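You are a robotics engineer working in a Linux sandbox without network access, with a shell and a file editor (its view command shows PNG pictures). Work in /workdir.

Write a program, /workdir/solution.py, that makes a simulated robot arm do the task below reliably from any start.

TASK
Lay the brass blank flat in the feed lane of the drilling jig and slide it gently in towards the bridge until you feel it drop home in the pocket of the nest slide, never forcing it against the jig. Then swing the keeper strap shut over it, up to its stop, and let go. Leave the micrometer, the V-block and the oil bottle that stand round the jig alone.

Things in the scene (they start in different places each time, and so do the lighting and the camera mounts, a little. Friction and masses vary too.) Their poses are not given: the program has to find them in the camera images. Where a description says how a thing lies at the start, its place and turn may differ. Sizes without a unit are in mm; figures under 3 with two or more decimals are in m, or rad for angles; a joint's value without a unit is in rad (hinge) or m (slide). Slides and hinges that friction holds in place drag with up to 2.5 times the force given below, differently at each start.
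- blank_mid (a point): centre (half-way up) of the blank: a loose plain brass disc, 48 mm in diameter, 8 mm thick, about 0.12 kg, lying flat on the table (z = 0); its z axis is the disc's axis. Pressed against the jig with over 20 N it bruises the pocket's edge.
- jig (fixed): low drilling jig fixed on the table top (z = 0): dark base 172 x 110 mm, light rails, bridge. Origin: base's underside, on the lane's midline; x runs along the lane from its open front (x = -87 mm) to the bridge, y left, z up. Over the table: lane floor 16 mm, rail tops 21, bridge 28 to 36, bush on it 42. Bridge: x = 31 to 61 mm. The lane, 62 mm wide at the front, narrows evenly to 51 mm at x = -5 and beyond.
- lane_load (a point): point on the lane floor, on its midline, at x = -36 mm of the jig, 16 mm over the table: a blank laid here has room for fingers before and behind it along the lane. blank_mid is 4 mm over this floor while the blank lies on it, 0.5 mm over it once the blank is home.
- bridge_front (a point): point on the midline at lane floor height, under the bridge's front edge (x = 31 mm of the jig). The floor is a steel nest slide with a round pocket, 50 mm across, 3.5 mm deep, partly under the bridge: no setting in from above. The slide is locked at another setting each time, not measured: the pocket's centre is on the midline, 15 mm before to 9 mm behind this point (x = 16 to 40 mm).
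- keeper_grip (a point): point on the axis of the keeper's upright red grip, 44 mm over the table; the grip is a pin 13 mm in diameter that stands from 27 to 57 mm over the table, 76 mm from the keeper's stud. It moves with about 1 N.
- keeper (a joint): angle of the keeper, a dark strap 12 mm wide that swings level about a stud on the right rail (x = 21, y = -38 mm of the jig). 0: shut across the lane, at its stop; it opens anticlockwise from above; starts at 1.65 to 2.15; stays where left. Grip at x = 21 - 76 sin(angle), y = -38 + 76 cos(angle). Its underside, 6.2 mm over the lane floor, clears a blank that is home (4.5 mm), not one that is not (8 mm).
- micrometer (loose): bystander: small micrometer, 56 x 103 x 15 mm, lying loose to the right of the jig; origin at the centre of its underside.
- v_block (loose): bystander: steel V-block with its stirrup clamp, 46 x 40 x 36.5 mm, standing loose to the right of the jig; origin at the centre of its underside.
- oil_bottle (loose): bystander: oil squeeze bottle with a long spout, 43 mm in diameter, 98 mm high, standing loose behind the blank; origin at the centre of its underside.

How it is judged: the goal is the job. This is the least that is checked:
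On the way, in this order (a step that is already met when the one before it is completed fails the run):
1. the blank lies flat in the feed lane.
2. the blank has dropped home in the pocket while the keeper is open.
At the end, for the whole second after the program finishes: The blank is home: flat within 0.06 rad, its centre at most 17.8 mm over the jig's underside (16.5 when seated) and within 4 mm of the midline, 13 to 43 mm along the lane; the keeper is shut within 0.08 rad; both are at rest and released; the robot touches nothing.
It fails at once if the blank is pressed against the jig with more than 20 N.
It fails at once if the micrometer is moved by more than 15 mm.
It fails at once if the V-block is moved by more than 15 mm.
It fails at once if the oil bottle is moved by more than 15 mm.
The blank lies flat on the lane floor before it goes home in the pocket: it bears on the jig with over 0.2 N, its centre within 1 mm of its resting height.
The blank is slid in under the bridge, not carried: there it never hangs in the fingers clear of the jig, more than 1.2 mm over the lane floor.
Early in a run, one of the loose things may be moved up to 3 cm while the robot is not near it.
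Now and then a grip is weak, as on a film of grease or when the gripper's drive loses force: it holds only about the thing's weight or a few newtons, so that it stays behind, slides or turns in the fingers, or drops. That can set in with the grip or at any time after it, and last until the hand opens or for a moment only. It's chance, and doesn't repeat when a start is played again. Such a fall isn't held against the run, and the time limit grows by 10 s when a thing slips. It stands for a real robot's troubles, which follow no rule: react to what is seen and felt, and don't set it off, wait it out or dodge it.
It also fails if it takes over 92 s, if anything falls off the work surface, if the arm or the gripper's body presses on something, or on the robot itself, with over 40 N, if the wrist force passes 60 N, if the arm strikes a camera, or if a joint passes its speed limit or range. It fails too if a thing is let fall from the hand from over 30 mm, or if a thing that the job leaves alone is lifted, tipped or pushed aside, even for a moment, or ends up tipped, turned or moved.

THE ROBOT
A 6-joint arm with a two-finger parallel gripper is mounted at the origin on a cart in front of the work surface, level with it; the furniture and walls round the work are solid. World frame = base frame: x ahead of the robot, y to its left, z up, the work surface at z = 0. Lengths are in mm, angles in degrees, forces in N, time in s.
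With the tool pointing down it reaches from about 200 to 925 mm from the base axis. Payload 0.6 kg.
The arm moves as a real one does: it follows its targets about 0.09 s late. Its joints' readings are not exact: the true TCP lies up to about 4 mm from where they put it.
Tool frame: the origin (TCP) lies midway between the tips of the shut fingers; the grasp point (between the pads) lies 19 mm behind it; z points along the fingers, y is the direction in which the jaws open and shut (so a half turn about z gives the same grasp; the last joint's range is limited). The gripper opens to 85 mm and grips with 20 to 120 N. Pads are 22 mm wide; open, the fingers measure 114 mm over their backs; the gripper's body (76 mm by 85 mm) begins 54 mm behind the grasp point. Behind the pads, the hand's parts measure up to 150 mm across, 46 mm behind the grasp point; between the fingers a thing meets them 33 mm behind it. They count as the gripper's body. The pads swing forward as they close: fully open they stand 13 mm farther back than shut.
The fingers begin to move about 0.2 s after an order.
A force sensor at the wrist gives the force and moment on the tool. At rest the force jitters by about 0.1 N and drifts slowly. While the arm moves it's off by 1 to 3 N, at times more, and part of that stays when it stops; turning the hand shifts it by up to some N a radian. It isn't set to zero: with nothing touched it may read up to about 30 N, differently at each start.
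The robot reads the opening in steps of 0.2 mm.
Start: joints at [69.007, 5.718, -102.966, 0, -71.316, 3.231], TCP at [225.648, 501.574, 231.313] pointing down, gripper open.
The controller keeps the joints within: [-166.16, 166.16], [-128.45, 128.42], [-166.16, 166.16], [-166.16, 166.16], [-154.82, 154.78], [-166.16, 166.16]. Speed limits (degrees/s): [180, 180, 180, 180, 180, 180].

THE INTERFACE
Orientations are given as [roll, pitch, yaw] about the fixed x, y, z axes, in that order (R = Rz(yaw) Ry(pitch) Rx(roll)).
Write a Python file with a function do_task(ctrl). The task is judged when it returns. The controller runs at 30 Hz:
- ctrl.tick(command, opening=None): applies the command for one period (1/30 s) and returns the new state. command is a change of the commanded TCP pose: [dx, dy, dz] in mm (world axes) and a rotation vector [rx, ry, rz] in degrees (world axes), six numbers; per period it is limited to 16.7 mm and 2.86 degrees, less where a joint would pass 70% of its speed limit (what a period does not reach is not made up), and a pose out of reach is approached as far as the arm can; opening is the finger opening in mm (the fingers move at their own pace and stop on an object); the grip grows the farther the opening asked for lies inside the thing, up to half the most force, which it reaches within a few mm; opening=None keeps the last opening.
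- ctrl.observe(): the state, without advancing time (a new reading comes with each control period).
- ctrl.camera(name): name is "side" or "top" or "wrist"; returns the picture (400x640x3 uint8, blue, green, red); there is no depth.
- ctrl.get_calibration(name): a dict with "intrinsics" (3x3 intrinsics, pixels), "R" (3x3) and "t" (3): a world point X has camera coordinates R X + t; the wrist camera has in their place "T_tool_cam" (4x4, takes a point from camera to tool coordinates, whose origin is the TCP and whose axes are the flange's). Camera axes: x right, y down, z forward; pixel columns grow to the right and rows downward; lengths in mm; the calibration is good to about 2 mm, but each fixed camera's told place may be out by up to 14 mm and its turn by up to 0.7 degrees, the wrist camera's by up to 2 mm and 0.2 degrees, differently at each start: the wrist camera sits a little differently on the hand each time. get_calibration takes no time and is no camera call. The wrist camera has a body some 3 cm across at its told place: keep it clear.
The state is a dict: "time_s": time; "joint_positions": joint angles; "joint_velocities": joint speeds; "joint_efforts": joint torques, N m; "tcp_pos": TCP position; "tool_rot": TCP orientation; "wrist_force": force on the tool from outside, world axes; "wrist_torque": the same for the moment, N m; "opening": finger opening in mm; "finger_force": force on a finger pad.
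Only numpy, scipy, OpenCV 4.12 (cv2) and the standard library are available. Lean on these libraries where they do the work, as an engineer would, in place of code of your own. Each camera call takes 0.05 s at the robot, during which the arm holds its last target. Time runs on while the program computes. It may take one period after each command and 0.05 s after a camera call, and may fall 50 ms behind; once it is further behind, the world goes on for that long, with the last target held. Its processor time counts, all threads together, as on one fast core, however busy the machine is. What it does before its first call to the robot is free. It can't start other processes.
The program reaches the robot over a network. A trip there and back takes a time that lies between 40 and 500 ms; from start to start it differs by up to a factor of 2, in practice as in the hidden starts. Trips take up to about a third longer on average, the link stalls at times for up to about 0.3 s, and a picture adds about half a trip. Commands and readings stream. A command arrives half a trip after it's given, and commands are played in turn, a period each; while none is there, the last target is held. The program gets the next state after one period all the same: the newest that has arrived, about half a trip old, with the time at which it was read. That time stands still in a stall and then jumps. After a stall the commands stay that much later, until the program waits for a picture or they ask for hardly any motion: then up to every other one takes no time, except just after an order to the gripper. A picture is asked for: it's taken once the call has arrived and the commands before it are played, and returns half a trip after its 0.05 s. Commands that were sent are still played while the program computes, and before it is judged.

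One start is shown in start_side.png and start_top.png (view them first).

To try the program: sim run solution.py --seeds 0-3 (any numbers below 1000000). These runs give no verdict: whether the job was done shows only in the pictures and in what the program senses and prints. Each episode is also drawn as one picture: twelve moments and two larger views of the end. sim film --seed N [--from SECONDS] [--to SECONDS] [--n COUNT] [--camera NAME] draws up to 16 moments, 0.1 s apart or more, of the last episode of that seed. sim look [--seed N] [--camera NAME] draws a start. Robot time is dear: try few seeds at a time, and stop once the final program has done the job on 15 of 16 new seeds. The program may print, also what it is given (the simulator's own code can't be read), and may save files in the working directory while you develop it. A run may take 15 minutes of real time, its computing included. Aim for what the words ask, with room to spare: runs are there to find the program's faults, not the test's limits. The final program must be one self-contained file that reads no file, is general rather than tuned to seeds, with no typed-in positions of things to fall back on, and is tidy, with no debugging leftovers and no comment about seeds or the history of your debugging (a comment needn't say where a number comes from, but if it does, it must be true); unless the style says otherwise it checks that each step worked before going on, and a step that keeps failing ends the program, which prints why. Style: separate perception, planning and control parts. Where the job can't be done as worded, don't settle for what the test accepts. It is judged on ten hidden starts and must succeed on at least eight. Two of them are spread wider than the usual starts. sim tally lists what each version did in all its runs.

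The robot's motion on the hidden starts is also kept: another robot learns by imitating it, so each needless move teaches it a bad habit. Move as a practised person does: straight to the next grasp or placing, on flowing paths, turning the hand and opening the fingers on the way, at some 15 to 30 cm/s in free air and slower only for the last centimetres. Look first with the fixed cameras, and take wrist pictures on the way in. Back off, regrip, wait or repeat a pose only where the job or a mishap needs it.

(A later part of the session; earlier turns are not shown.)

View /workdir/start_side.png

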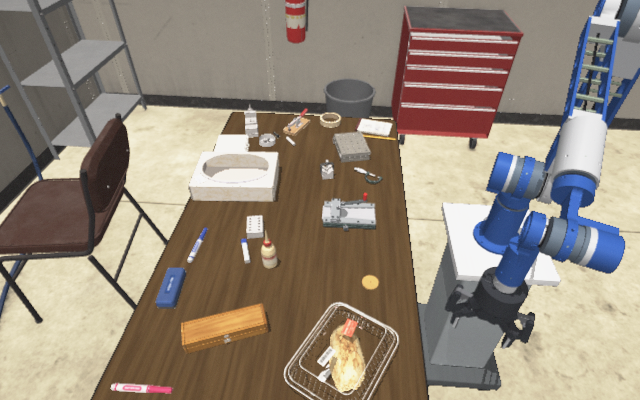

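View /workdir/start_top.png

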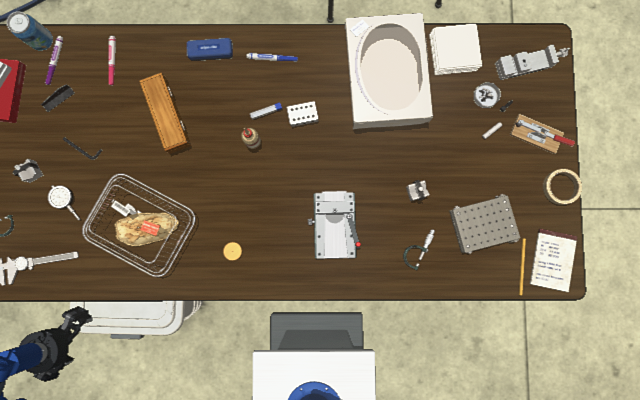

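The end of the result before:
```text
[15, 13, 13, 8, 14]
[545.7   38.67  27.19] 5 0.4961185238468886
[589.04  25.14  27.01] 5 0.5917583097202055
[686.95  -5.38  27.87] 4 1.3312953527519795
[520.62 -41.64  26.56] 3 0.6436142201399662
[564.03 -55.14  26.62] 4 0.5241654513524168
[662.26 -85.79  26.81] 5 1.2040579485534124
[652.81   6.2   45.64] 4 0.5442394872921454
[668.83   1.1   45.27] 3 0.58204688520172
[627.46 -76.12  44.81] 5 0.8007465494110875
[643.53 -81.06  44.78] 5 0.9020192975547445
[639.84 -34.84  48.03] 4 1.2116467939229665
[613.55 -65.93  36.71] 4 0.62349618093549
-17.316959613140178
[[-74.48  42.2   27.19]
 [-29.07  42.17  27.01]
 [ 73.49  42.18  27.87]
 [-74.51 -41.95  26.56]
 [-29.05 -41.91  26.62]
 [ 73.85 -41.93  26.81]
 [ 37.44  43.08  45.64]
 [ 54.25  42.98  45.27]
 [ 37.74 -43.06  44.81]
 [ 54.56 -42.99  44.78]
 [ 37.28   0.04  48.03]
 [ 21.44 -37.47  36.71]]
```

```bash
cd /workdir; cat > a.py <<'E'
import pickle,numpy as np,cv2
cal,log,pics=pickle.load(open('d/p1.pkl','rb'))
a=pics[1][1];b=pics[0][1]
print(a[195:215,248].tolist()); print(a[285:297,248].tolist())
for i in range(1,7):
    im=cv2.imread(f'pics/look_{i}.png'); p=[(186,171),(248,194),(228,233),(225,258),(234,240),(212,190)][i-1]; print(im[p[1],p[0]],im[p[1],p[0]+16],np.median(im[100:280].reshape(-1,3),0))
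cv2.imwrite('m.png',np.hstack([cv2.resize(x,None,fx=5,fy=5,interpolation=cv2.INTER_CUBIC) for x in (a[185:305,190:310],b[145:265,205:325])]))
E
python3 a.py
```

View /workdir/m.png

```text
[[46, 77, 109], [46, 77, 110], [47, 79, 110], [45, 76, 108], [52, 97, 134], [95, 175, 216], [92, 170, 214], [90, 169, 212], [92, 169, 212], [148, 243, 254], [150, 244, 254], [161, 248, 255], [167, 251, 255], [170, 251, 255], [169, 251, 255], [174, 252, 255], [168, 251, 255], [165, 251, 255], [170, 251, 255], [168, 251, 255]]
[[84, 152, 194], [82, 154, 194], [83, 153, 195], [81, 152, 192], [83, 155, 197], [87, 157, 197], [42, 74, 99], [31, 47, 63], [25, 46, 59], [26, 43, 60], [28, 43, 61], [27, 43, 58]]
[120 208 242] [40 64 86] [43. 69. 92.]
[ 87 149 208] [43 68 92] [43. 71. 97.]
[104 188 218] [42 71 97] [42. 70. 95.]
[112 186 231] [38 62 85] [42. 68. 92.]
[111 204 216] [40 69 95] [41. 70. 96.]
[116 215 219] [41 71 97] [41. 71. 98.]
```

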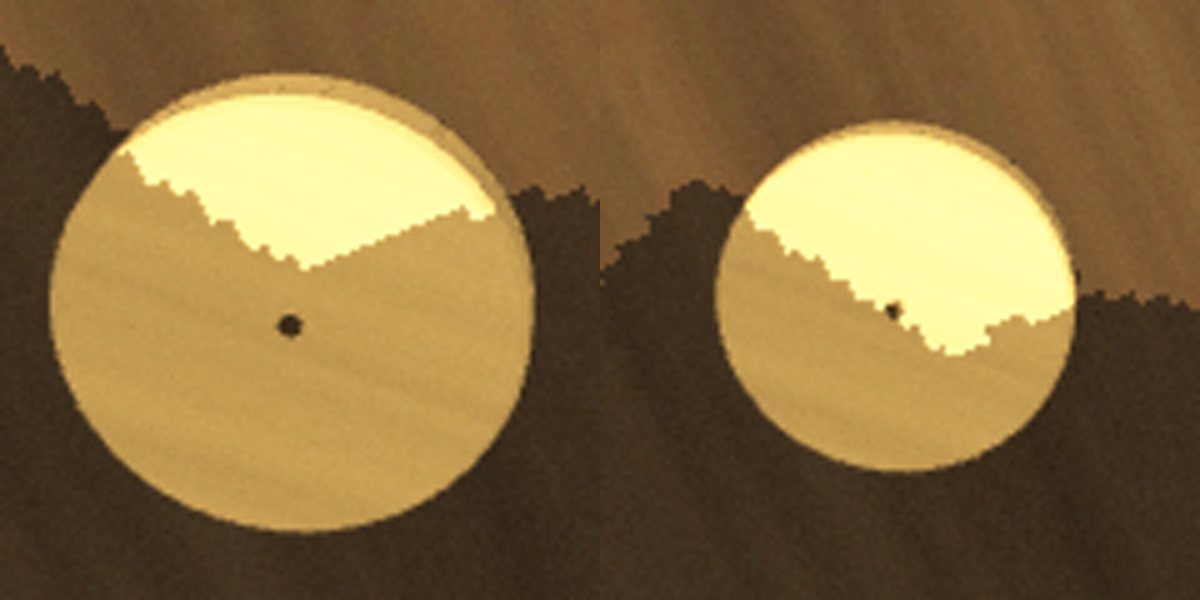

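```bash
cd /workdir; cat > a.py <<'E'
import pickle,numpy as np,cv2
cal,log,pics=pickle.load(open('d/p1.pkl','rb'))
o=np.array([s['opening'] for c,s in log])
for i in range(1,len(o)):
    if abs(o[i]-o[i-1])>.3: print(i,log[i][1]['time_s'],round(o[i],1),log[i][1]['finger_force'],end=' | ')
E
python3 a.py
```

```text
86 3.2667 84.8 0.0 | 87 3.3 80.9 0.0 | 89 3.3333 76.6 0.0 | 90 3.3667 72.0 0.0 | 91 3.4 67.4 0.0 | 92 3.45 64.1 0.0 | 325 11.6833 61.7 9.339327081106603 | 326 11.7167 57.1 7.8010598151013255 | 327 11.75 52.3 6.635584342293441 | 328 11.7833 48.6 0.9629652058356442 | 329 11.8167 48.1 0.0 | 518 18.1 45.7 8.22533663129434 | 519 18.1667 36.1 5.152416578494012 | 520 18.2 31.1 3.0631034629186615 | 521 18.2167 28.6 1.3973929922212847 | 522 18.2417 24.8 0.0 | 523 18.275 19.7 0.0 | 524 18.3083 14.7 0.0 | 525 18.3667 6.0 0.0 | 526 18.375 4.8 0.0 | 529 18.5 0.0 0.0 | 703 24.2667 7.2 0.0 | 704 24.3 12.1 0.0 | 705 24.3667 22.1 0.0 | 706 24.4 27.0 0.0 | 707 24.4333 32.0 0.0 | 708 24.4667 36.9 0.0 | 709 24.5 42.1 0.0 | 712 24.6 48.1 0.0 | 832 29.6917 47.5 0.0 | 833 29.725 43.3 0.0 | 834 29.8 32.3 0.0 | 835 29.8333 27.2 0.0 | 836 29.8583 23.4 0.0 | 837 29.8917 18.5 0.0 | 838 29.925 13.5 0.0 | 839 29.9667 7.2 0.0 | 840 30.0 2.2 0.0 | 841 30.0333 0.2 0.0 | 875 31.6167 2.4 0.0 | 876 31.6417 6.0 0.0 | 877 31.675 10.8 0.0 | 878 31.7083 15.7 0.0 | 879 31.7583 23.3 0.0 | 880 31.7917 28.2 0.0 | 881 31.8167 29.8 0.0 | 932 33.975 33.5 0.0 | 933 34.0083 38.3 0.0 | 934 34.0417 43.3 0.0 | 935 34.075 48.2 0.0 | 936 34.1083 53.2 0.0 | 937 34.1417 58.1 0.0 | 938 34.175 62.9 0.0 | 939 34.2083 67.7 0.0 | 940 34.2417 72.3 0.0 | 941 34.2667 75.8 0.0 | 942 34.3 80.0 0.0 | 943 34.3333 84.0 0.0 | 944 34.375 85.0 0.0 |
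```

```bash
cd /workdir; cat > solution.py <<'E'
"""Load a brass blank into the drilling jig, slide it home and shut the keeper.

Lengths are in mm, angles in degrees, forces in N, times in s. The tool always
points down, so a hand pose is (x, y, z, yaw).
"""
from collections import deque
from dataclasses import dataclass, replace

import cv2
import numpy as np
from scipy import ndimage
from scipy.optimize import least_squares
from scipy.spatial.transform import Rotation

cv2.setNumThreads(1)

# ------------------------------------------------------------------ geometry

BLANK_R, BLANK_H = 24.0, 8.0

# The jig, in its own frame.
JIG_X, JIG_HALF_WIDTH = (-87.0, 85.0), 55.0
FLOOR_Z, RAIL_Z = 16.0, 21.0
LOAD_X, BRIDGE_X = -36.0, (31.0, 61.0)
POCKET_R, POCKET_DEPTH, POCKET_X = 25.0, 3.5, (16.0, 40.0)
STUD, KEEPER_LENGTH, KEEPER_START = np.array([21.0, -38.0]), 76.0, (94.5, 123.2)
PIN_R, PIN_Z = 6.5, (27.0, 57.0)
# Black holes of the rail screws, the bridge screws and the bush.
SOCKETS = np.array(
    [(x, y, 21.3) for x in (-75.0, -29.5, 73.0) for y in (-42.0, 42.0)]
    + [(x, y, 39.5) for x in (37.0, 54.0) for y in (-43.0, 43.0)]
    + [(37.0, 0.0, 42.2)])

FINGER_TIP = 7.5        # thickness of a fingertip
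FINGER_LINK, FINGER_SHUT = 57.0, np.radians(-5.9)


def tip_setback(opening):
    """How far the fingertips stand behind the TCP at this opening."""
    swing = np.arcsin(np.sin(FINGER_SHUT) + opening / 2 / FINGER_LINK)
    return FINGER_LINK * (np.cos(FINGER_SHUT) - np.cos(swing))


def heading(angle):
    """Level unit vector(s) at this angle from the x axis."""
    a = np.radians(angle)
    return np.stack([np.cos(a), np.sin(a), np.zeros_like(a)], axis=-1)


def pin_point(angle, z):
    """Point(s) on the axis of the keeper's grip, in the jig's frame."""
    return np.append(STUD, z) + KEEPER_LENGTH * heading(np.add(angle, 90.0))


@dataclass
class Jig:
    origin: np.ndarray
    yaw: float

    @property
    def axes(self):
        return Rotation.from_euler("z", self.yaw, degrees=True).as_matrix()

    def to_world(self, points):
        return np.asarray(points) @ self.axes.T + self.origin

    def to_local(self, points):
        return (np.asarray(points) - self.origin) @ self.axes

    def covers(self, point):
        x, y, _ = self.to_local(point)
        return JIG_X[0] < x < JIG_X[1] and abs(y) < JIG_HALF_WIDTH


class Mishap(Exception):
    """A step did not work; it may be tried again."""


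class GiveUp(Exception):
    """The job cannot go on."""


# ---------------------------------------------------------------- perception

class View:
    """A picture together with the pose of the camera that took it."""

    def __init__(self, image, intrinsics, axes, origin):
        self.image = image.astype(np.float32)
        self.K, self.axes, self.origin = intrinsics, axes, origin

    def project(self, points):
        p = (np.asarray(points) - self.origin) @ (self.axes @ self.K.T)
        return p[..., :2] / p[..., 2:]

    def on_plane(self, pixels, z):
        """Where the rays through these pixels reach the height(s) z."""
        rays = np.insert(pixels, 2, 1.0, axis=-1) @ (self.axes @ np.linalg.inv(self.K)).T
        return self.origin + rays * ((z - self.origin[2]) / rays[..., 2])[..., None]

    def sample(self, channel, points):
        """Values of an image channel at a 2-D array of world points."""
        return cv2.remap(channel, self.project(points).astype(np.float32), None,
                         cv2.INTER_LINEAR, borderMode=cv2.BORDER_REPLICATE)

    def brass(self):
        return np.maximum(self.image[..., 1] - self.image[..., 0], 0)

    def red(self):
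        b, g, r = cv2.split(self.image)
        return np.clip(4 * ((r - np.maximum(g, b)) / (r + 20) - 0.3), 0, 1)

    def colourless(self):
        b, _, r = cv2.split(self.image)
        return np.clip(4 * (b / (r + 1) - 0.55), 0, 1)


def level_grid(centre, half, z, step):
    """World points on a level plane; rows run along x and columns along y."""
    x, y = (np.arange(c - h, c + h, step) for c, h in zip(centre, np.broadcast_to(half, 2)))
    return np.stack(np.broadcast_arrays(x[:, None], y[None, :], z), axis=-1)


def round_kernel(radius):
    return cv2.getStructuringElement(cv2.MORPH_ELLIPSE, (2 * int(radius) + 1,) * 2)


def peak(score):
    return np.unravel_index(np.argmax(score), score.shape)


WORK_CENTRE, WORK_HALF = (560.0, 0.0), (340.0, 560.0)   # what the arm can reach


def spot_blank(view, centre=WORK_CENTRE, half=WORK_HALF, z=0.0):
    """Rough centre of the blank's underside: a brass disc that stands out all round."""
    step, margin = 2.0, 15
    grid = level_grid(centre, np.add(half, margin * step), z + BLANK_H, step)
    brass = np.log(view.sample(cv2.medianBlur(view.brass(), 5), grid) + 12)
    core = cv2.erode(brass, round_kernel(7))[margin:-margin, margin:-margin]
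    rows, cols = core.shape
    spokes = heading(np.arange(0, 360, 15.0))[:, :2]
    score = np.zeros_like(core)
    for (i, j), (k, m) in zip(np.rint(margin + spokes * 10).astype(int),
                              np.rint(margin + spokes * 14.5).astype(int)):
        inside = np.minimum(core, brass[i:i + rows, j:j + cols])
        score += np.clip(inside - brass[k:k + rows, m:m + cols], -0.3, 0.5) / len(spokes)
    if score.max() < 0.3:
        return None
    i, j = peak(cv2.GaussianBlur(score, (0, 0), 1.2))
    return grid[i + margin, j + margin] - [0, 0, BLANK_H]


def fit_blank(view, guess, bearings=None, sunk=0.0, z_sigma=10.0):
    """Centre of the blank's underside from its outline, or None if that does not fit.

    Only the rim at the given bearings is used; the lowest `sunk` mm are hidden.
    """
    spokes = heading(np.arange(0, 360, 4.0) if bearings is None else bearings)
    brass = view.brass()
    centre = np.array(guess, float)
    for reach in (7.0, 3.0):
        facing = spokes @ (view.origin - centre) > BLANK_R
        height = np.where(facing, sunk, BLANK_H)
        rim = centre + np.outer(height, [0, 0, 1])
        radii = BLANK_R + np.arange(-reach, reach + 0.01, 0.125)
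        profile = view.sample(brass, rim[:, None] + spokes[:, None] * radii[:, None])
        fall = -ndimage.gaussian_filter1d(profile, 3.0, axis=1, order=1)
        strong = fall.max(axis=1) > 1.5
        if strong.mean() < 0.55:
            return None
        edge = view.project(rim + spokes * radii[fall.argmax(axis=1), None])[strong]

        def misfit(c):
            off = view.on_plane(edge, c[2] + height[strong]) - c
            return np.append(np.hypot(off[:, 0], off[:, 1]) - BLANK_R,
                             0.3 * (c[2] - guess[2]) / z_sigma)

        fit = least_squares(misfit, centre, loss="soft_l1" if reach > 3 else "cauchy",
                            f_scale=0.3, max_nfev=25)
        centre = fit.x
    return centre if np.sum(np.abs(fit.fun[:-1]) < 0.6) > 0.55 * len(spokes) else None


def find_keeper(view, jig, low=-10.0, high=140.0):
    """The keeper's angle from its red grip, or None if the grip is not seen."""
    angles = np.arange(low, high, 0.25)
    axis = np.stack([pin_point(angles, z) for z in np.linspace(PIN_Z[0] + 8, PIN_Z[1], 6)], 1)
    around = np.vstack([[0, 0, 0], 0.9 * PIN_R * heading(np.arange(0, 360, 45.0))])
    points = (axis[:, :, None] + around).reshape(len(angles), -1, 3)
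    score = view.sample(view.red(), jig.to_world(points)).mean(axis=1)
    if score.max() < 0.15:
        return None
    best = (score > 0.7 * score.max()) & (np.abs(angles - angles[score.argmax()]) < 10)
    return float(np.average(angles[best], weights=score[best]))


def spot_jig(view):
    """Rough pose of the jig and its keeper's angle: a grey rectangle with a red grip."""
    step = 4.0
    grid = level_grid(WORK_CENTRE, WORK_HALF, RAIL_Z, step)
    colourless = view.colourless()
    plan = view.sample(cv2.GaussianBlur(colourless, (0, 0), 0.7), grid)
    half = np.array([np.ptp(JIG_X) / 2, JIG_HALF_WIDTH - 2])
    window = level_grid((0, 0), 114 + np.array([0, 0]), 0.0, step) + [2, 2, 0]

    def template(yaw):
        outside = (np.abs(Jig(np.zeros(3), yaw).to_local(window)[..., :2]) - half).max(axis=-1)
        body = np.clip(0.5 - outside / step, 0, 1)
        border = np.clip(0.5 - (outside - 12) / step, 0, 1) - body
        return (body / body.sum() - border / border.sum()).astype(np.float32)

    found = []
    for yaw in np.arange(-90, 90, 6.0):
        score = cv2.filter2D(plan, -1, template(yaw))
        for _ in range(2):
            i, j = peak(score)
            found.append((score[i, j], yaw, grid[i, j]))
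            cv2.circle(score, (int(j), int(i)), 20, 0, -1)

    along, across = np.linspace(-0.85, 0.85, 16), np.linspace(-8, 8, 9)
    sides = [np.stack(np.broadcast_arrays(a, b, RAIL_Z), -1) for s in (-1, 1) for a, b in (
        (s * (half[0] + across), half[1] * along[:, None]),
        (half[0] * along[:, None], s * (half[1] + across)))]
    sides = np.vstack(sides)
    ideal = np.clip(0.5 - across / 5, 0, 1)
    for score, yaw, centre in sorted(found, key=lambda f: -f[0])[:8]:
        if score < 0.4:
            break

        def misfit(p):
            points = Jig(np.array([p[0], p[1], 0.0]), p[2]).to_world(sides)
            u, v = np.moveaxis(view.project(points), -1, 0)
            return (ndimage.map_coordinates(colourless, [v, u], float, order=1) - ideal).ravel()

        x, y, yaw = least_squares(misfit, [*centre[:2], yaw], loss="soft_l1", f_scale=0.3,
                                  max_nfev=12).x
        for turn in (yaw, yaw - 180 * np.sign(yaw)):
            jig = Jig(np.array([x, y, 0.0]) - np.mean(JIG_X) * heading(turn), turn)
            keeper = find_keeper(view, jig, KEEPER_START[0] - 15, KEEPER_START[1] + 15)
            if keeper is not None:
                return jig, keeper
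    return None


def black_dots(view):
    """Pixel centres of the small round black spots in a picture."""
    value = view.image.max(axis=2).astype(np.uint8)
    ground = cv2.morphologyEx(value, cv2.MORPH_CLOSE, round_kernel(8))
    dark = (value < 0.45 * ground) & (value < 42) & (ground > 35)
    _, _, stats, centres = cv2.connectedComponentsWithStats(dark.astype(np.uint8))
    w, h, area = stats[:, 2], stats[:, 3], stats[:, 4]
    return centres[(area >= 8) & (area <= 220) & (area > 0.6 * w * h)
                   & (np.maximum(w, h) < 1.6 * np.minimum(w, h))]


def fit_jig(view, guess, reach):
    """The jig's pose from its screw sockets, within `reach` of a guess; or None."""
    dots = black_dots(view)
    if len(dots) < 4:
        return None
    model = guess.to_world(SOCKETS)
    shifts = np.stack([view.on_plane(dots, p[2]) - p for p in model])   # socket, dot, xyz
    trials = shifts[np.linalg.norm(shifts, axis=-1) < reach]
    if not len(trials):
        return None
    miss = np.linalg.norm(shifts[None] - trials[:, None, None], axis=-1).min(axis=2)
    jig = replace(guess, origin=guess.origin + trials[np.minimum(miss, 7).sum(axis=1).argmin()])
    for gate in (12.0, 5.0, 2.0):
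        gaps = np.linalg.norm(view.project(jig.to_world(SOCKETS))[:, None] - dots, axis=-1)
        seen = gaps.min(axis=1) < gate
        if seen.sum() < 4:
            return None
        pixels = dots[gaps.argmin(axis=1)[seen]]
        p = least_squares(
            lambda p: (view.project(Jig(p[:3], p[3]).to_world(SOCKETS[seen])) - pixels).ravel(),
            [*jig.origin, jig.yaw], loss="soft_l1", f_scale=0.7, max_nfev=20).x
        jig = Jig(p[:3], p[3])
    spread = np.ptp(SOCKETS[seen, :2], axis=0)
    return jig if spread.max() > 60 and abs(jig.origin[2]) < 14 else None


def find_pocket(view, jig):
    """x of the pocket's centre in the jig's frame, or None if its rim is not clear."""
    xs = np.arange(POCKET_X[0] - 3, POCKET_X[1] + 3, 0.2)
    spokes = heading(np.arange(110, 251, 2.5))
    centres = np.outer(xs, [1, 0, 0])[:, None] + [0, 0, FLOOR_Z]
    light = np.log(view.image[..., 0] + 10)
    inner, outer = (view.sample(light, jig.to_world(centres + (POCKET_R + d) * spokes))
                    for d in (-0.6, 0.6))
    in_sight = (centres + POCKET_R * spokes)[..., 0] < BRIDGE_X[0] - 3
    score = (np.clip(outer - inner, -0.15, 0.15) * in_sight).sum(1) / in_sight.sum(1) / 0.15
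    best = xs[score.argmax()]
    near = np.abs(xs - best) < 2.5
    if score.max() < 0.35 or score[~near].max() > 0.65 * score.max():
        return None
    top = near & (score > 0.8 * score.max())
    return float(np.average(xs[top], weights=score[top]))


def find_clutter(view, blank, jig):
    """Level positions of whatever stands on the table, apart from blank and jig."""
    grid = level_grid(WORK_CENTRE, WORK_HALF, 10.0, 4.0)
    colour = np.log(view.sample(view.image, grid) + 5)
    near = np.linalg.norm((grid - blank)[..., :2], axis=-1)
    off = colour - np.median(colour[(near > 32) & (near < 90)], axis=0)
    bare = ((off.mean(axis=-1) < 0.35) & (np.ptp(off, axis=-1) < 0.3)).astype(np.uint8)
    _, labels, stats, _ = cv2.connectedComponentsWithStats(cv2.erode(bare, round_kernel(2)))
    table = labels == 1 + stats[1:, 4].argmax()
    outline = cv2.convexHull(cv2.findNonZero(table.astype(np.uint8)))
    on_table = cv2.fillConvexPoly(np.zeros_like(bare), outline, 1)
    local = np.abs(jig.to_local(grid))
    on_jig = (local[..., 0] < JIG_X[1] + 15) & (local[..., 1] < JIG_HALF_WIDTH + 40)
    return grid[(on_table > bare) & (near > BLANK_R + 10) & ~on_jig][:, :2]


class Eyes:
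    """The cameras."""

    def __init__(self, ctrl, arm):
        self.ctrl, self.arm = ctrl, arm
        self.top_calibration = ctrl.get_calibration("top")
        wrist = ctrl.get_calibration("wrist")
        self.wrist_intrinsics = np.array(wrist["intrinsics"])
        self.mount = np.array(wrist["T_tool_cam"], float)

    def top(self):
        c = self.top_calibration
        axes = np.array(c["R"]).T
        return View(self.ctrl.camera("top"), np.array(c["intrinsics"]), axes, -axes @ c["t"])

    def wrist(self):
        self.arm.hold(0.15)
        image = self.ctrl.camera("wrist")
        state = self.arm.anchor()
        tool = Rotation.from_euler("xyz", state["tool_rot"], degrees=True).as_matrix()
        return View(image, self.wrist_intrinsics, tool @ self.mount[:3, :3],
                    tool @ self.mount[:3, 3] + state["tcp_pos"])


# ------------------------------------------------------------------ planning

FAST, BRISK, SLOW = 290.0, 130.0, 50.0      # mm/s
TURN_RATE = 78.0                            # degrees/s
LOOK_Z, CARRY_Z, HIGH_Z = 95.0, 70.0, 118.0
PICK_OPENING, GRIP_OPENING, RELEASE_OPENING = 63.0, 40.0, 57.0
PIN_APPROACH_OPENING, PIN_HOLD_OPENING = 36.0, 15.5
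TIP_GAP = 1.2           # fingertips over the surface when gripping and pushing
PIN_HOLD_Z = 44.5       # fingertips on the grip: just over the bush and the bridge screws


@dataclass
class Leg:
    """A straight piece of path; the fingers get their order as it begins."""
    pose: np.ndarray
    speed: float = FAST
    opening: float | None = None


def pose_at(point, z, yaw):
    return np.array([point[0], point[1], z, yaw])


def distance_to_segment(points, a, b):
    if not len(points):
        return np.inf
    a, span = a[:2], (b - a)[:2]
    along = np.clip((points - a) @ span / max(span @ span, 1e-6), 0, 1)
    return np.linalg.norm(points - a - along[:, None] * span, axis=1).min()


def jig_obstacles(jig, keeper, blank):
    """Points of the jig that stand higher than whatever the blank lies on."""
    points = [pin_point(keeper, 0.0)[None]]
    if jig.covers(blank):
        points.append(level_grid((np.mean(BRIDGE_X), 0), (15.1, 50.1), 0.0, 5.0))
    else:
        points.append(level_grid((np.mean(JIG_X), 0), (86.1, 55.1), 0.0, 5.0))
    return jig.to_world(np.vstack([p.reshape(-1, 3) for p in points]))[:, :2]


def plan_grasp_yaw(blank, preferred, obstacles, room):
    """The yaw nearest the preferred one that leaves room round both fingers."""
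    obstacles = obstacles[np.linalg.norm(obstacles - blank[:2], axis=1) < 160]

    def merit(yaw):
        jaws = heading(yaw - 90)
        free = min(distance_to_segment(obstacles, blank + 35 * s * jaws, blank + 55 * s * jaws)
                   for s in (-1, 1))
        return min(free, room) - 0.08 * abs(yaw - preferred)

    return max(preferred + np.arange(-100, 41, 10.0), key=merit)


def plan_approach(start, goal):
    """To a pose over the table, staying above the clutter until nearly there."""
    far = np.linalg.norm((goal - start)[:2])
    if far < 120:
        return [Leg(goal, opening=PICK_OPENING)]
    via = goal + (start - goal) * 70 / far
    via[2] = max(via[2], HIGH_Z + 10)
    return [Leg(via, opening=PICK_OPENING), Leg(goal)]


def plan_carry(start, goal, clutter):
    """Up, across and over the lane; higher if anything stands near the way."""
    z = HIGH_Z if distance_to_segment(clutter, start, goal) < 85 else goal[2]
    far = max(np.linalg.norm((goal - start)[:2]), 120.0)
    rise, cross = start + (goal - start) * 35 / far, goal + (start - goal) * 50 / far
    rise[2] = cross[2] = z
    return [Leg(start + [0, 0, 25, 0], BRISK), Leg(rise), Leg(cross), Leg(goal)]


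def keeper_pose(jig, angle, z):
    """Hand on the keeper's grip, jaws along its path and the camera towards the stud."""
    return pose_at(jig.to_world(pin_point(angle, 0.0)), z, jig.yaw + angle - 90)


# ------------------------------------------------------------------- control

PERIOD = 1 / 30


class Arm:
    """Streams poses to the controller and watches the readings that come back."""

    def __init__(self, ctrl):
        self.ctrl = ctrl
        self.state = ctrl.observe()
        self.pose = self.measured
        self.anchored = False

    @property
    def measured(self):
        return np.append(self.state["tcp_pos"], self.state["tool_rot"][2])

    @property
    def opening(self):
        return self.state["opening"]

    def step(self, pose, opening=None):
        d = pose - self.pose
        self.state = self.ctrl.tick([d[0], d[1], d[2], 0.0, 0.0, d[3]], opening)
        self.pose = np.array(pose)

    def hold(self, seconds):
        for _ in range(round(seconds / PERIOD)):
            self.step(self.pose)

    def wait_for(self, condition, timeout):
        for _ in range(round(timeout / PERIOD)):
            if condition():
                return True
            self.step(self.pose)
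        return condition()

    def anchor(self):
        """After a picture: wait for a reading at rest and take it as the commanded position."""
        self.state = self.ctrl.observe()
        self.wait_for(lambda: np.abs(self.state["joint_velocities"]).max() < 0.5
                      and np.linalg.norm((self.measured - self.pose)[:3]) < 3, 1.0)
        if not self.anchored:
            self.pose[:3], self.anchored = self.measured[:3], True
        return self.state

    def move(self, legs, blend=0.4, abort=None):
        """Run through the legs, rounding speeds and corners over `blend` seconds.

        Brakes and returns False as soon as `abort()` holds.
        """
        weights = np.hanning(round(blend / PERIOD) + 2)[1:-1]
        weights /= weights.sum()
        times, poses, orders = [0.0], [self.pose], {}
        for leg in legs:
            if leg.opening is not None:
                orders[round(times[-1] / PERIOD)] = leg.opening
            d = leg.pose - poses[-1]
            times.append(times[-1] + max(np.linalg.norm(d[:3]) / leg.speed,
                                         abs(d[3]) / TURN_RATE, 1e-6))
            poses.append(leg.pose)
        ticks = PERIOD * np.arange(1, np.ceil(times[-1] / PERIOD) + 1)
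        path = np.column_stack([np.interp(ticks, times, axis) for axis in np.transpose(poses)])
        recent = deque([self.pose] * len(weights), len(weights))
        finished = True
        for i, point in enumerate(path):
            if abort and abort():
                finished = False
                break
            recent.append(point)
            self.step(weights @ np.array(recent), orders.get(i))
        for _ in range(len(weights) - 1):
            recent.append(recent[-1])
            self.step(weights @ np.array(recent))
        return finished

    def feel(self, direction, travel, lead, force=2.5):
        """Creep along a direction until something stops the hand; its position then, or None.

        The command never runs more than `lead` ahead of the last reading, so that the
        arm's give bounds the contact force however late the readings are.
        """
        start = self.pose.copy()
        line = np.append(direction, 0.0)

        def progress():
            return (self.measured - start)[:3] @ direction

        self.wait_for(lambda: np.linalg.norm((self.measured - start)[:3]) < 0.8, 1.2)
        rest, sent = [], 0.0
        history = deque(maxlen=6)
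        for _ in range(round(20 / PERIOD)):
            push = -self.state["wrist_force"] @ direction
            if not history or self.state["time_s"] > history[-1][0]:
                history.append((self.state["time_s"], progress()))
                if len(rest) < 6:
                    rest.append(push)
            stalled = len(history) == history.maxlen and history[-1][1] - history[0][1] < 0.12
            load = push - np.median(rest)
            if load > 2 * force or (load > force and stalled):
                print("   felt", round(load, 1), round(sent - progress(), 2), round(progress(), 2), self.state["time_s"])
                return self.measured[:3]
            if progress() > travel:
                break
            if stalled and sent - progress() > lead - 0.05 and load < force:
                lead = min(lead + 0.6 * PERIOD, 3.0)
            sent = np.clip(progress() + lead, sent, sent + 10 * PERIOD)
            self.step(start + sent * line)
        return None

    def set_fingers(self, opening):
        self.step(self.pose, opening)
        if not self.wait_for(lambda: abs(self.opening - opening) < 3, 2.0):
            raise GiveUp(f"the fingers do not move to {opening:.0f} mm")


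# ---------------------------------------------------------------------- task

DOWN = np.array([0.0, 0.0, -1.0])


class Job:
    """The steps of the job. `table` and `floor` are the TCP heights at which shut
    fingertips would touch the table and the lane floor."""

    def __init__(self, ctrl):
        self.arm = Arm(ctrl)
        self.eyes = Eyes(ctrl, self.arm)
        self.jig = self.keeper = self.clutter = self.pocket = None
        self.table = self.floor = None
        self.jig_reach = 55.0

    def survey(self):
        """First look, with the overhead camera. Returns roughly where the blank is."""
        for _ in range(3):
            view = self.eyes.top()
            blank, jig = spot_blank(view), spot_jig(view)
            if blank is not None and jig is not None:
                self.jig, self.keeper = jig
                self.clutter = find_clutter(view, blank, self.jig)
                print("top", blank, jig)
                return blank
        raise GiveUp("the overhead camera does not show the "
                     + ("blank" if blank is None else "jig"))

    def grasp_yaw(self, blank):
        preferred = self.jig.yaw + 90
        near_jig = jig_obstacles(self.jig, self.keeper, blank)
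        if distance_to_segment(near_jig, blank, blank) < 90:
            return plan_grasp_yaw(blank, preferred, near_jig, 25.0)
        return plan_grasp_yaw(blank, preferred, self.clutter, 65.0)

    def update_jig(self, view):
        jig = fit_jig(view, self.jig, self.jig_reach)
        if jig is not None:
            self.jig, self.jig_reach = jig, 12.0
            print("   jig", jig)
        return jig is not None

    def look_for_blank(self, rough, z=LOOK_Z, reach=70.0):
        """Move over a place and measure the blank with the wrist camera; None if not there."""
        arm = self.arm
        arm.move(plan_approach(arm.pose, pose_at(rough, z, self.grasp_yaw(rough))))
        view = self.eyes.wrist()
        spot = spot_blank(view, rough[:2], reach, rough[2])
        if spot is None:
            return None
        if self.jig.covers(spot):
            self.update_jig(view)
            spot = view.on_plane(view.project(spot + [0, 0, BLANK_H]), RAIL_Z + 6) - [0, 0, BLANK_H]
        blank = fit_blank(view, spot)
        print("   blank", spot, blank)
        return spot if blank is None else blank

    def search(self, last_seen):
        """Find the blank again: near where it was lost, else from overhead."""
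        arm = self.arm
        if arm.pose[2] < CARRY_Z:
            arm.move([Leg(pose_at(arm.pose, CARRY_Z, arm.pose[3]), BRISK)])
        blank = self.look_for_blank(np.append(last_seen[:2], 0.0), HIGH_Z + 25, 130.0)
        if blank is None:
            rough = spot_blank(self.eyes.top())
            if rough is None:
                aside = self.jig.to_world([-170.0, -220.0, 0.0])
                arm.move([Leg(pose_at(aside, 220.0, arm.pose[3]))])
                rough = spot_blank(self.eyes.top())
            if rough is not None:
                blank = self.look_for_blank(rough)
        if blank is None:
            raise GiveUp("the blank is nowhere to be seen")
        return blank

    def in_lane(self, blank):
        x, y, z = self.jig.to_local(blank)
        return x > JIG_X[0] + 12 and x < POCKET_X[1] + 3 and abs(y) < 7 and abs(z - FLOOR_Z) < 7

    def holding(self):
        return abs(self.arm.opening - 2 * BLANK_R) < 3.5

    def pick(self, blank):
        """Feel for the surface beside the blank and grip it. Returns the TCP's height
        over the blank's underside."""
        arm = self.arm
        on_jig = self.jig.covers(blank)
        surface = max(blank[2], FLOOR_Z) + 2 if on_jig else self.table
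        z = (5.5 if surface is None else surface + 3) - tip_setback(PICK_OPENING)
        yaw = self.grasp_yaw(blank)
        if abs(yaw - arm.pose[3]) < 25 and self.table is None:
            yaw = arm.pose[3]
        arm.move([Leg(pose_at(blank, z + (60 if on_jig else 45), yaw), opening=PICK_OPENING),
                  Leg(pose_at(blank, z + 8, yaw), BRISK), Leg(pose_at(blank, z, yaw), SLOW)])
        touch = arm.feel(DOWN, 14.0, lead=2.0)
        if touch is None:
            raise Mishap("felt no surface beside the blank")
        surface = touch[2] + tip_setback(arm.opening)
        print("   surface", surface)
        if not on_jig and self.table is None:
            self.table = surface
        grip_z = surface - tip_setback(2 * BLANK_R) + TIP_GAP
        arm.move([Leg(pose_at(blank, grip_z, yaw), SLOW, GRIP_OPENING)], blend=0.15)
        arm.wait_for(lambda: arm.opening < 2 * BLANK_R + 1.5, 2.0)
        arm.hold(0.1)
        if not self.holding():
            raise Mishap("the fingers did not close on the blank")
        return grip_z - surface

    def carry(self):
        """Take the blank over the lane and look at both. Returns the picture."""
        arm = self.arm
        load = self.jig.to_world([LOAD_X, 0.0, 0.0])
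        legs = plan_carry(arm.pose, pose_at(load, CARRY_Z, self.jig.yaw + 90), self.clutter)
        if not arm.move(legs, abort=lambda: not self.holding()):
            raise Mishap("the blank slipped from the fingers")
        for _ in range(3):
            view = self.eyes.wrist()
            if not self.holding():
                raise Mishap("the blank slipped from the fingers")
            if self.update_jig(view):
                return view
            arm.move([Leg(arm.pose + np.append(20 * heading(self.jig.yaw - 60) - 15 * DOWN, 0), BRISK)])
        raise GiveUp("the wrist camera does not make out the jig")

    def lay(self, view, grip_height):
        """Set the blank down on the lane floor by feel and let it go."""
        arm, jig = self.arm, self.jig
        tcp = arm.measured[:3]
        self.pocket = find_pocket(view, jig) or self.pocket
        held = fit_blank(view, tcp + grip_height * DOWN)
        print("   held", None if held is None else (held - tcp) @ jig.axes, "pocket", self.pocket)
        offset = np.zeros(3) if held is None else held - tcp
        load = jig.to_world([LOAD_X, 0.0, FLOOR_Z])
        by_touch = self.table + FLOOR_Z + grip_height
        z = by_touch + 16 if held is None else max(by_touch, load[2] - offset[2]) + 2.5
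        goal = pose_at(load - offset, z, jig.yaw + 90)
        if not arm.move([Leg(pose_at(goal, z + 22, goal[3]), BRISK),
                         Leg(pose_at(goal, z + 6, goal[3]), BRISK), Leg(goal, SLOW)],
                        abort=lambda: not self.holding()):
            raise Mishap("the blank slipped from the fingers")
        touch = arm.feel(DOWN, z - by_touch + 5, lead=1.1)
        if not self.holding():
            raise Mishap("the blank slipped from the fingers")
        if touch is None:
            raise Mishap("felt no lane floor under the blank")
        print("   set down", touch[2], "by touch", by_touch, "by sight", load[2] - offset[2])
        arm.step(pose_at(goal, touch[2], goal[3]))
        arm.set_fingers(RELEASE_OPENING)
        if abs(touch[2] - by_touch) > 2.5:
            raise Mishap("the blank did not come down flat on the lane floor")
        self.floor = touch[2] - grip_height
        return load

    def lane_pose(self, x, z):
        """Hand on the lane's midline with the back of the leading finger at x."""
        return pose_at(self.jig.to_world([x - FINGER_TIP, 0.0, 0.0]), z, self.jig.yaw + 90)

    def get_behind(self, blank):
        """Bring the shut fingers down behind the blank. Returns its x in the lane."""
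        arm = self.arm
        behind = self.jig.to_local(blank)[0] - BLANK_R - 6
        floor = self.table + FLOOR_Z if self.floor is None else self.floor
        over = floor + BLANK_H + 6
        if arm.pose[2] < over:
            legs = [Leg(pose_at(arm.pose, over, arm.pose[3]), 70.0),
                    Leg(self.lane_pose(behind + 24, over + 2), 100.0),
                    Leg(self.lane_pose(behind, over), 70.0, 0.0)]
        else:
            legs = [Leg(self.lane_pose(behind, max(over, min(arm.pose[2], CARRY_Z))), FAST, 0.0),
                    Leg(self.lane_pose(behind, over), BRISK)]
        gap = 4.0 if self.floor is None else TIP_GAP
        arm.move(legs + [Leg(self.lane_pose(behind, floor + gap), SLOW)], blend=0.3)
        if self.floor is None:
            touch = arm.feel(DOWN, 9.0, lead=1.8)
            if touch is None or abs(touch[2] - floor) > 3.5:
                raise Mishap("felt no lane floor behind the blank")
            self.floor = touch[2]
            arm.move([Leg(self.lane_pose(behind, self.floor + TIP_GAP), SLOW)], blend=0.15)
        view = self.eyes.wrist()
        seen = fit_blank(view, blank, self.jig.yaw + np.arange(-120, 121, 3.0))
        print("   in lane", None if seen is None else self.jig.to_local(seen), find_pocket(view, self.jig), fit_jig(view, self.jig, 10))
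        if seen is None or not self.in_lane(seen):
            raise Mishap("the blank does not lie in the lane")
        return self.jig.to_local(seen)[0]

    def slide_home(self, blank_x):
        """Push the blank along the lane until the pocket stops it."""
        arm, z = self.arm, self.floor + TIP_GAP
        free = (self.pocket or POCKET_X[0]) - 4.5
        if free > blank_x:
            arm.move([Leg(self.lane_pose(blank_x - BLANK_R + 2, z), 30.0),
                      Leg(self.lane_pose(max(free - 8, blank_x + 2) - BLANK_R, z), 60.0),
                      Leg(self.lane_pose(free - BLANK_R, z), 25.0)], blend=0.3)
        here = self.jig.to_local(arm.pose[:3])[0] + FINGER_TIP + BLANK_R
        touch = arm.feel(heading(self.jig.yaw), (self.pocket or POCKET_X[1]) + 6 - here, lead=1.5)
        if touch is None:
            raise Mishap("felt no stop for the blank")
        stop = self.jig.to_local(touch)[0] + FINGER_TIP + BLANK_R
        print("   stop", stop, "pocket", self.pocket)
        return stop

    def go_to_keeper(self, stop):
        """Rise from the lane to over the keeper's grip and check that the blank is home."""
        arm, jig = self.arm, self.jig
        base = self.floor - FLOOR_Z
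        clear = self.lane_pose(stop - BLANK_R - 6, self.floor + 5)
        over = keeper_pose(jig, self.keeper, base + PIN_Z[1] + 10)
        up = clear + 0.25 * (over - clear)
        up[2] = over[2]
        arm.move([Leg(clear, SLOW), Leg(up, 200.0), Leg(over, FAST, PIN_APPROACH_OPENING)])
        view = self.eyes.wrist()
        self.update_jig(view)
        jig = self.jig
        home = jig.to_world([self.pocket or stop, 0.0, FLOOR_Z - POCKET_DEPTH])
        seen = fit_blank(view, home, jig.yaw + np.arange(120, 241, 2.0), POCKET_DEPTH, 0.05)
        keeper = find_keeper(view, jig)
        print("   home", None if seen is None else jig.to_local(seen), "keeper", keeper, self.keeper)
        if keeper is not None:
            self.keeper = keeper

    def shut_keeper(self):
        """Take the grip loosely between the fingers and swing it round to its stop."""
        arm, jig = self.arm, self.jig
        z = self.floor - FLOOR_Z + PIN_HOLD_Z
        near = 2.5
        legs = [Leg(keeper_pose(jig, self.keeper, z + 14), BRISK),
                Leg(keeper_pose(jig, self.keeper, z), 70.0, PIN_HOLD_OPENING)]
        arm.move(legs, blend=0.3)
        arm.move([Leg(keeper_pose(jig, a, z)) for a in np.linspace(self.keeper, near, 40)])
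        touch = arm.feel(heading(jig.yaw), 12.0, lead=1.8, force=4.0)
        print("   keeper stop", None if touch is None else jig.to_local(touch))
        back = arm.measured - 1.5 * np.append(heading(jig.yaw), 0.0)
        arm.move([Leg(back, SLOW, PIN_APPROACH_OPENING - 8)], blend=0.25)
        arm.move([Leg(back + [0, 0, 35, 0], BRISK)])
        view = self.eyes.wrist()
        self.update_jig(view)
        print("   keeper", find_keeper(view, self.jig))

    def run(self):
        blank = self.look_for_blank(self.survey())
        grip_height = self.pick(blank)
        blank = self.lay(self.carry(), grip_height)
        stop = self.slide_home(self.get_behind(blank))
        self.go_to_keeper(stop)
        self.shut_keeper()


def do_task(ctrl):
    np.set_printoptions(precision=2, suppress=True)
    try:
        Job(ctrl).run()
    except (GiveUp, Mishap) as reason:
        print(f"Stopped: {reason}.")
E
cat > rec.txt <<'E'

_do = do_task
def do_task(ctrl):
    import pickle, hashlib
    log=[]; pics=[]
    class C:
        def __getattr__(s,n): return getattr(ctrl,n)
        def tick(s,c,o=None):
            st=ctrl.tick(c,o); log.append((list(c),o,st)); return st
    for name in ("top","wrist"):
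        def wrap(f,name=name):
            def g(self,*a):
                v=f(self,*a); pics.append((name,v.image.astype(np.uint8),v.K,v.axes,v.origin,dict(self.arm.state),len(log))); return v
            return g
        setattr(Eyes,name,wrap(getattr(Eyes,name)))
    key=hashlib.md5(np.array(ctrl.get_calibration('top')['t']).tobytes()).hexdigest()[:4]
    print('key',key)
    try: _do(C())
    finally: pickle.dump((log,pics),open(f'd/r_{key}.pkl','wb'))
E
cat > t.py <<'E'
import pickle,numpy as np,cv2,time
from solution import *
np.set_printoptions(precision=2,suppress=True,linewidth=200)
cal,log,pics=pickle.load(open('d/p1.pkl','rb'))
c=cal['top']
for f in ['d/p0_top.png']+[f'pics/look_{i}.png' for i in range(2,7)]+['start_top.png']:
    v=View(cv2.imread(f),c['intrinsics'],c['R'].T,-c['R'].T@c['t'])
    t=time.time();b=spot_blank(v);t1=time.time();j=spot_jig(v);t2=time.time();cl=find_clutter(v,b,j[0]);t3=time.time()
    print(b,j,plan_grasp_yaw(b,j[0].yaw+90,cl,65)-j[0].yaw-90,distance_to_segment(cl,b,j[0].to_world([-36,0,0])),np.array([t1-t,t2-t1,t3-t2,time.time()-t3]))
    if 'p0' in f:
        B,J=b,j[0]; im=cv2.imread(f)
        for u in v.project(np.c_[cl,np.full(len(cl),10)]).astype(int): cv2.circle(im,tuple(map(int,u)),0,(255,0,255))
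        cv2.imwrite('m.png',cv2.resize(im,None,fx=2,fy=2))
T=cal['wrist']['T_tool_cam']
for n,im,s,_ in pics:
    R=Rotation.from_euler('xyz',s['tool_rot'],degrees=True).as_matrix()
    v=View(im,cal['wrist']['intrinsics'],R@T[:3,:3],R@T[:3,3]+s['tcp_pos']);t=time.time()
    if n[0]=='b':
        b=spot_blank(v,B[:2],70);print(b,fit_blank(v,b),time.time()-t)
    else:
        j=fit_jig(v,J,55);print(j,find_pocket(v,j),find_keeper(v,j),time.time()-t)
E
python3 t.py
```

View /workdir/m.png

```text
[632. 344.   0.] (Jig(origin=array([609.98, -24.81,   0.  ]), yaw=np.float64(-17.619418404854212)), 122.10529388895372) -70.0 58.79216038186792 [0.03 0.11 0.01 0.  ]
[570. 176.   0.] (Jig(origin=array([583.63, -75.5 ,   0.  ]), yaw=np.float64(16.880849041439518)), 107.4637433942164) 0.0 138.3633664967238 [0.02 0.11 0.01 0.  ]
[464. 230.   0.] (Jig(origin=array([ 480.11, -125.15,    0.  ]), yaw=np.float64(-12.803983390286962)), 116.07319846690574) 0.0 100.65783625729296 [0.02 0.11 0.01 0.  ]
[398. 236.   0.] (Jig(origin=array([488.87, -35.47,   0.  ]), yaw=np.float64(3.5802595403376163)), 106.72712100332224) 0.0 122.58874336577564 [0.02 0.11 0.01 0.  ]
[448. 212.   0.] (Jig(origin=array([575.99, -88.02,   0.  ]), yaw=np.float64(-12.905678823159759)), 105.62143526183162) 0.0 129.55307792561317 [0.01 0.11 0.01 0.  ]
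[582. 274.   0.] (Jig(origin=array([572.95, -64.52,   0.  ]), yaw=np.float64(-6.220994644252121)), 106.20976938161543) 20.0 79.2464510246358 [0.01 0.11 0.01 0.  ]
[418. 216.   0.] (Jig(origin=array([485.45, -55.92,   0.  ]), yaw=np.float64(0.010939933440205633)), 106.76357238177452) 0.0 124.33824833895642 [0.02 0.11 0.01 0.  ]
[622. 346.   0.] [620.66 344.77   1.26] 0.016617774963378906
None None 0.002923250198364258
Jig(origin=array([604.73, -23.46,   6.  ]), yaw=np.float64(-17.32139850946897)) 35.50330212152858 120.52117721527655 0.023014307022094727
Jig(origin=array([604.63, -23.92,   5.65]), yaw=np.float64(-17.376963688279496)) 35.7132511471243 120.51823414773577 0.020118236541748047
Jig(origin=array([604.64, -23.87,   5.55]), yaw=np.float64(-17.368613673428907)) 35.51264595233119 None 0.01974797248840332
Jig(origin=array([605.04, -23.7 ,   6.18]), yaw=np.float64(-17.29455059304389)) 35.383194641257305 120.16045664304835 0.021491050720214844
Jig(origin=array([605.01, -24.19,   6.27]), yaw=np.float64(-17.27307186206206)) 35.495359858219494 120.09396400196908 0.019707679748535156
```

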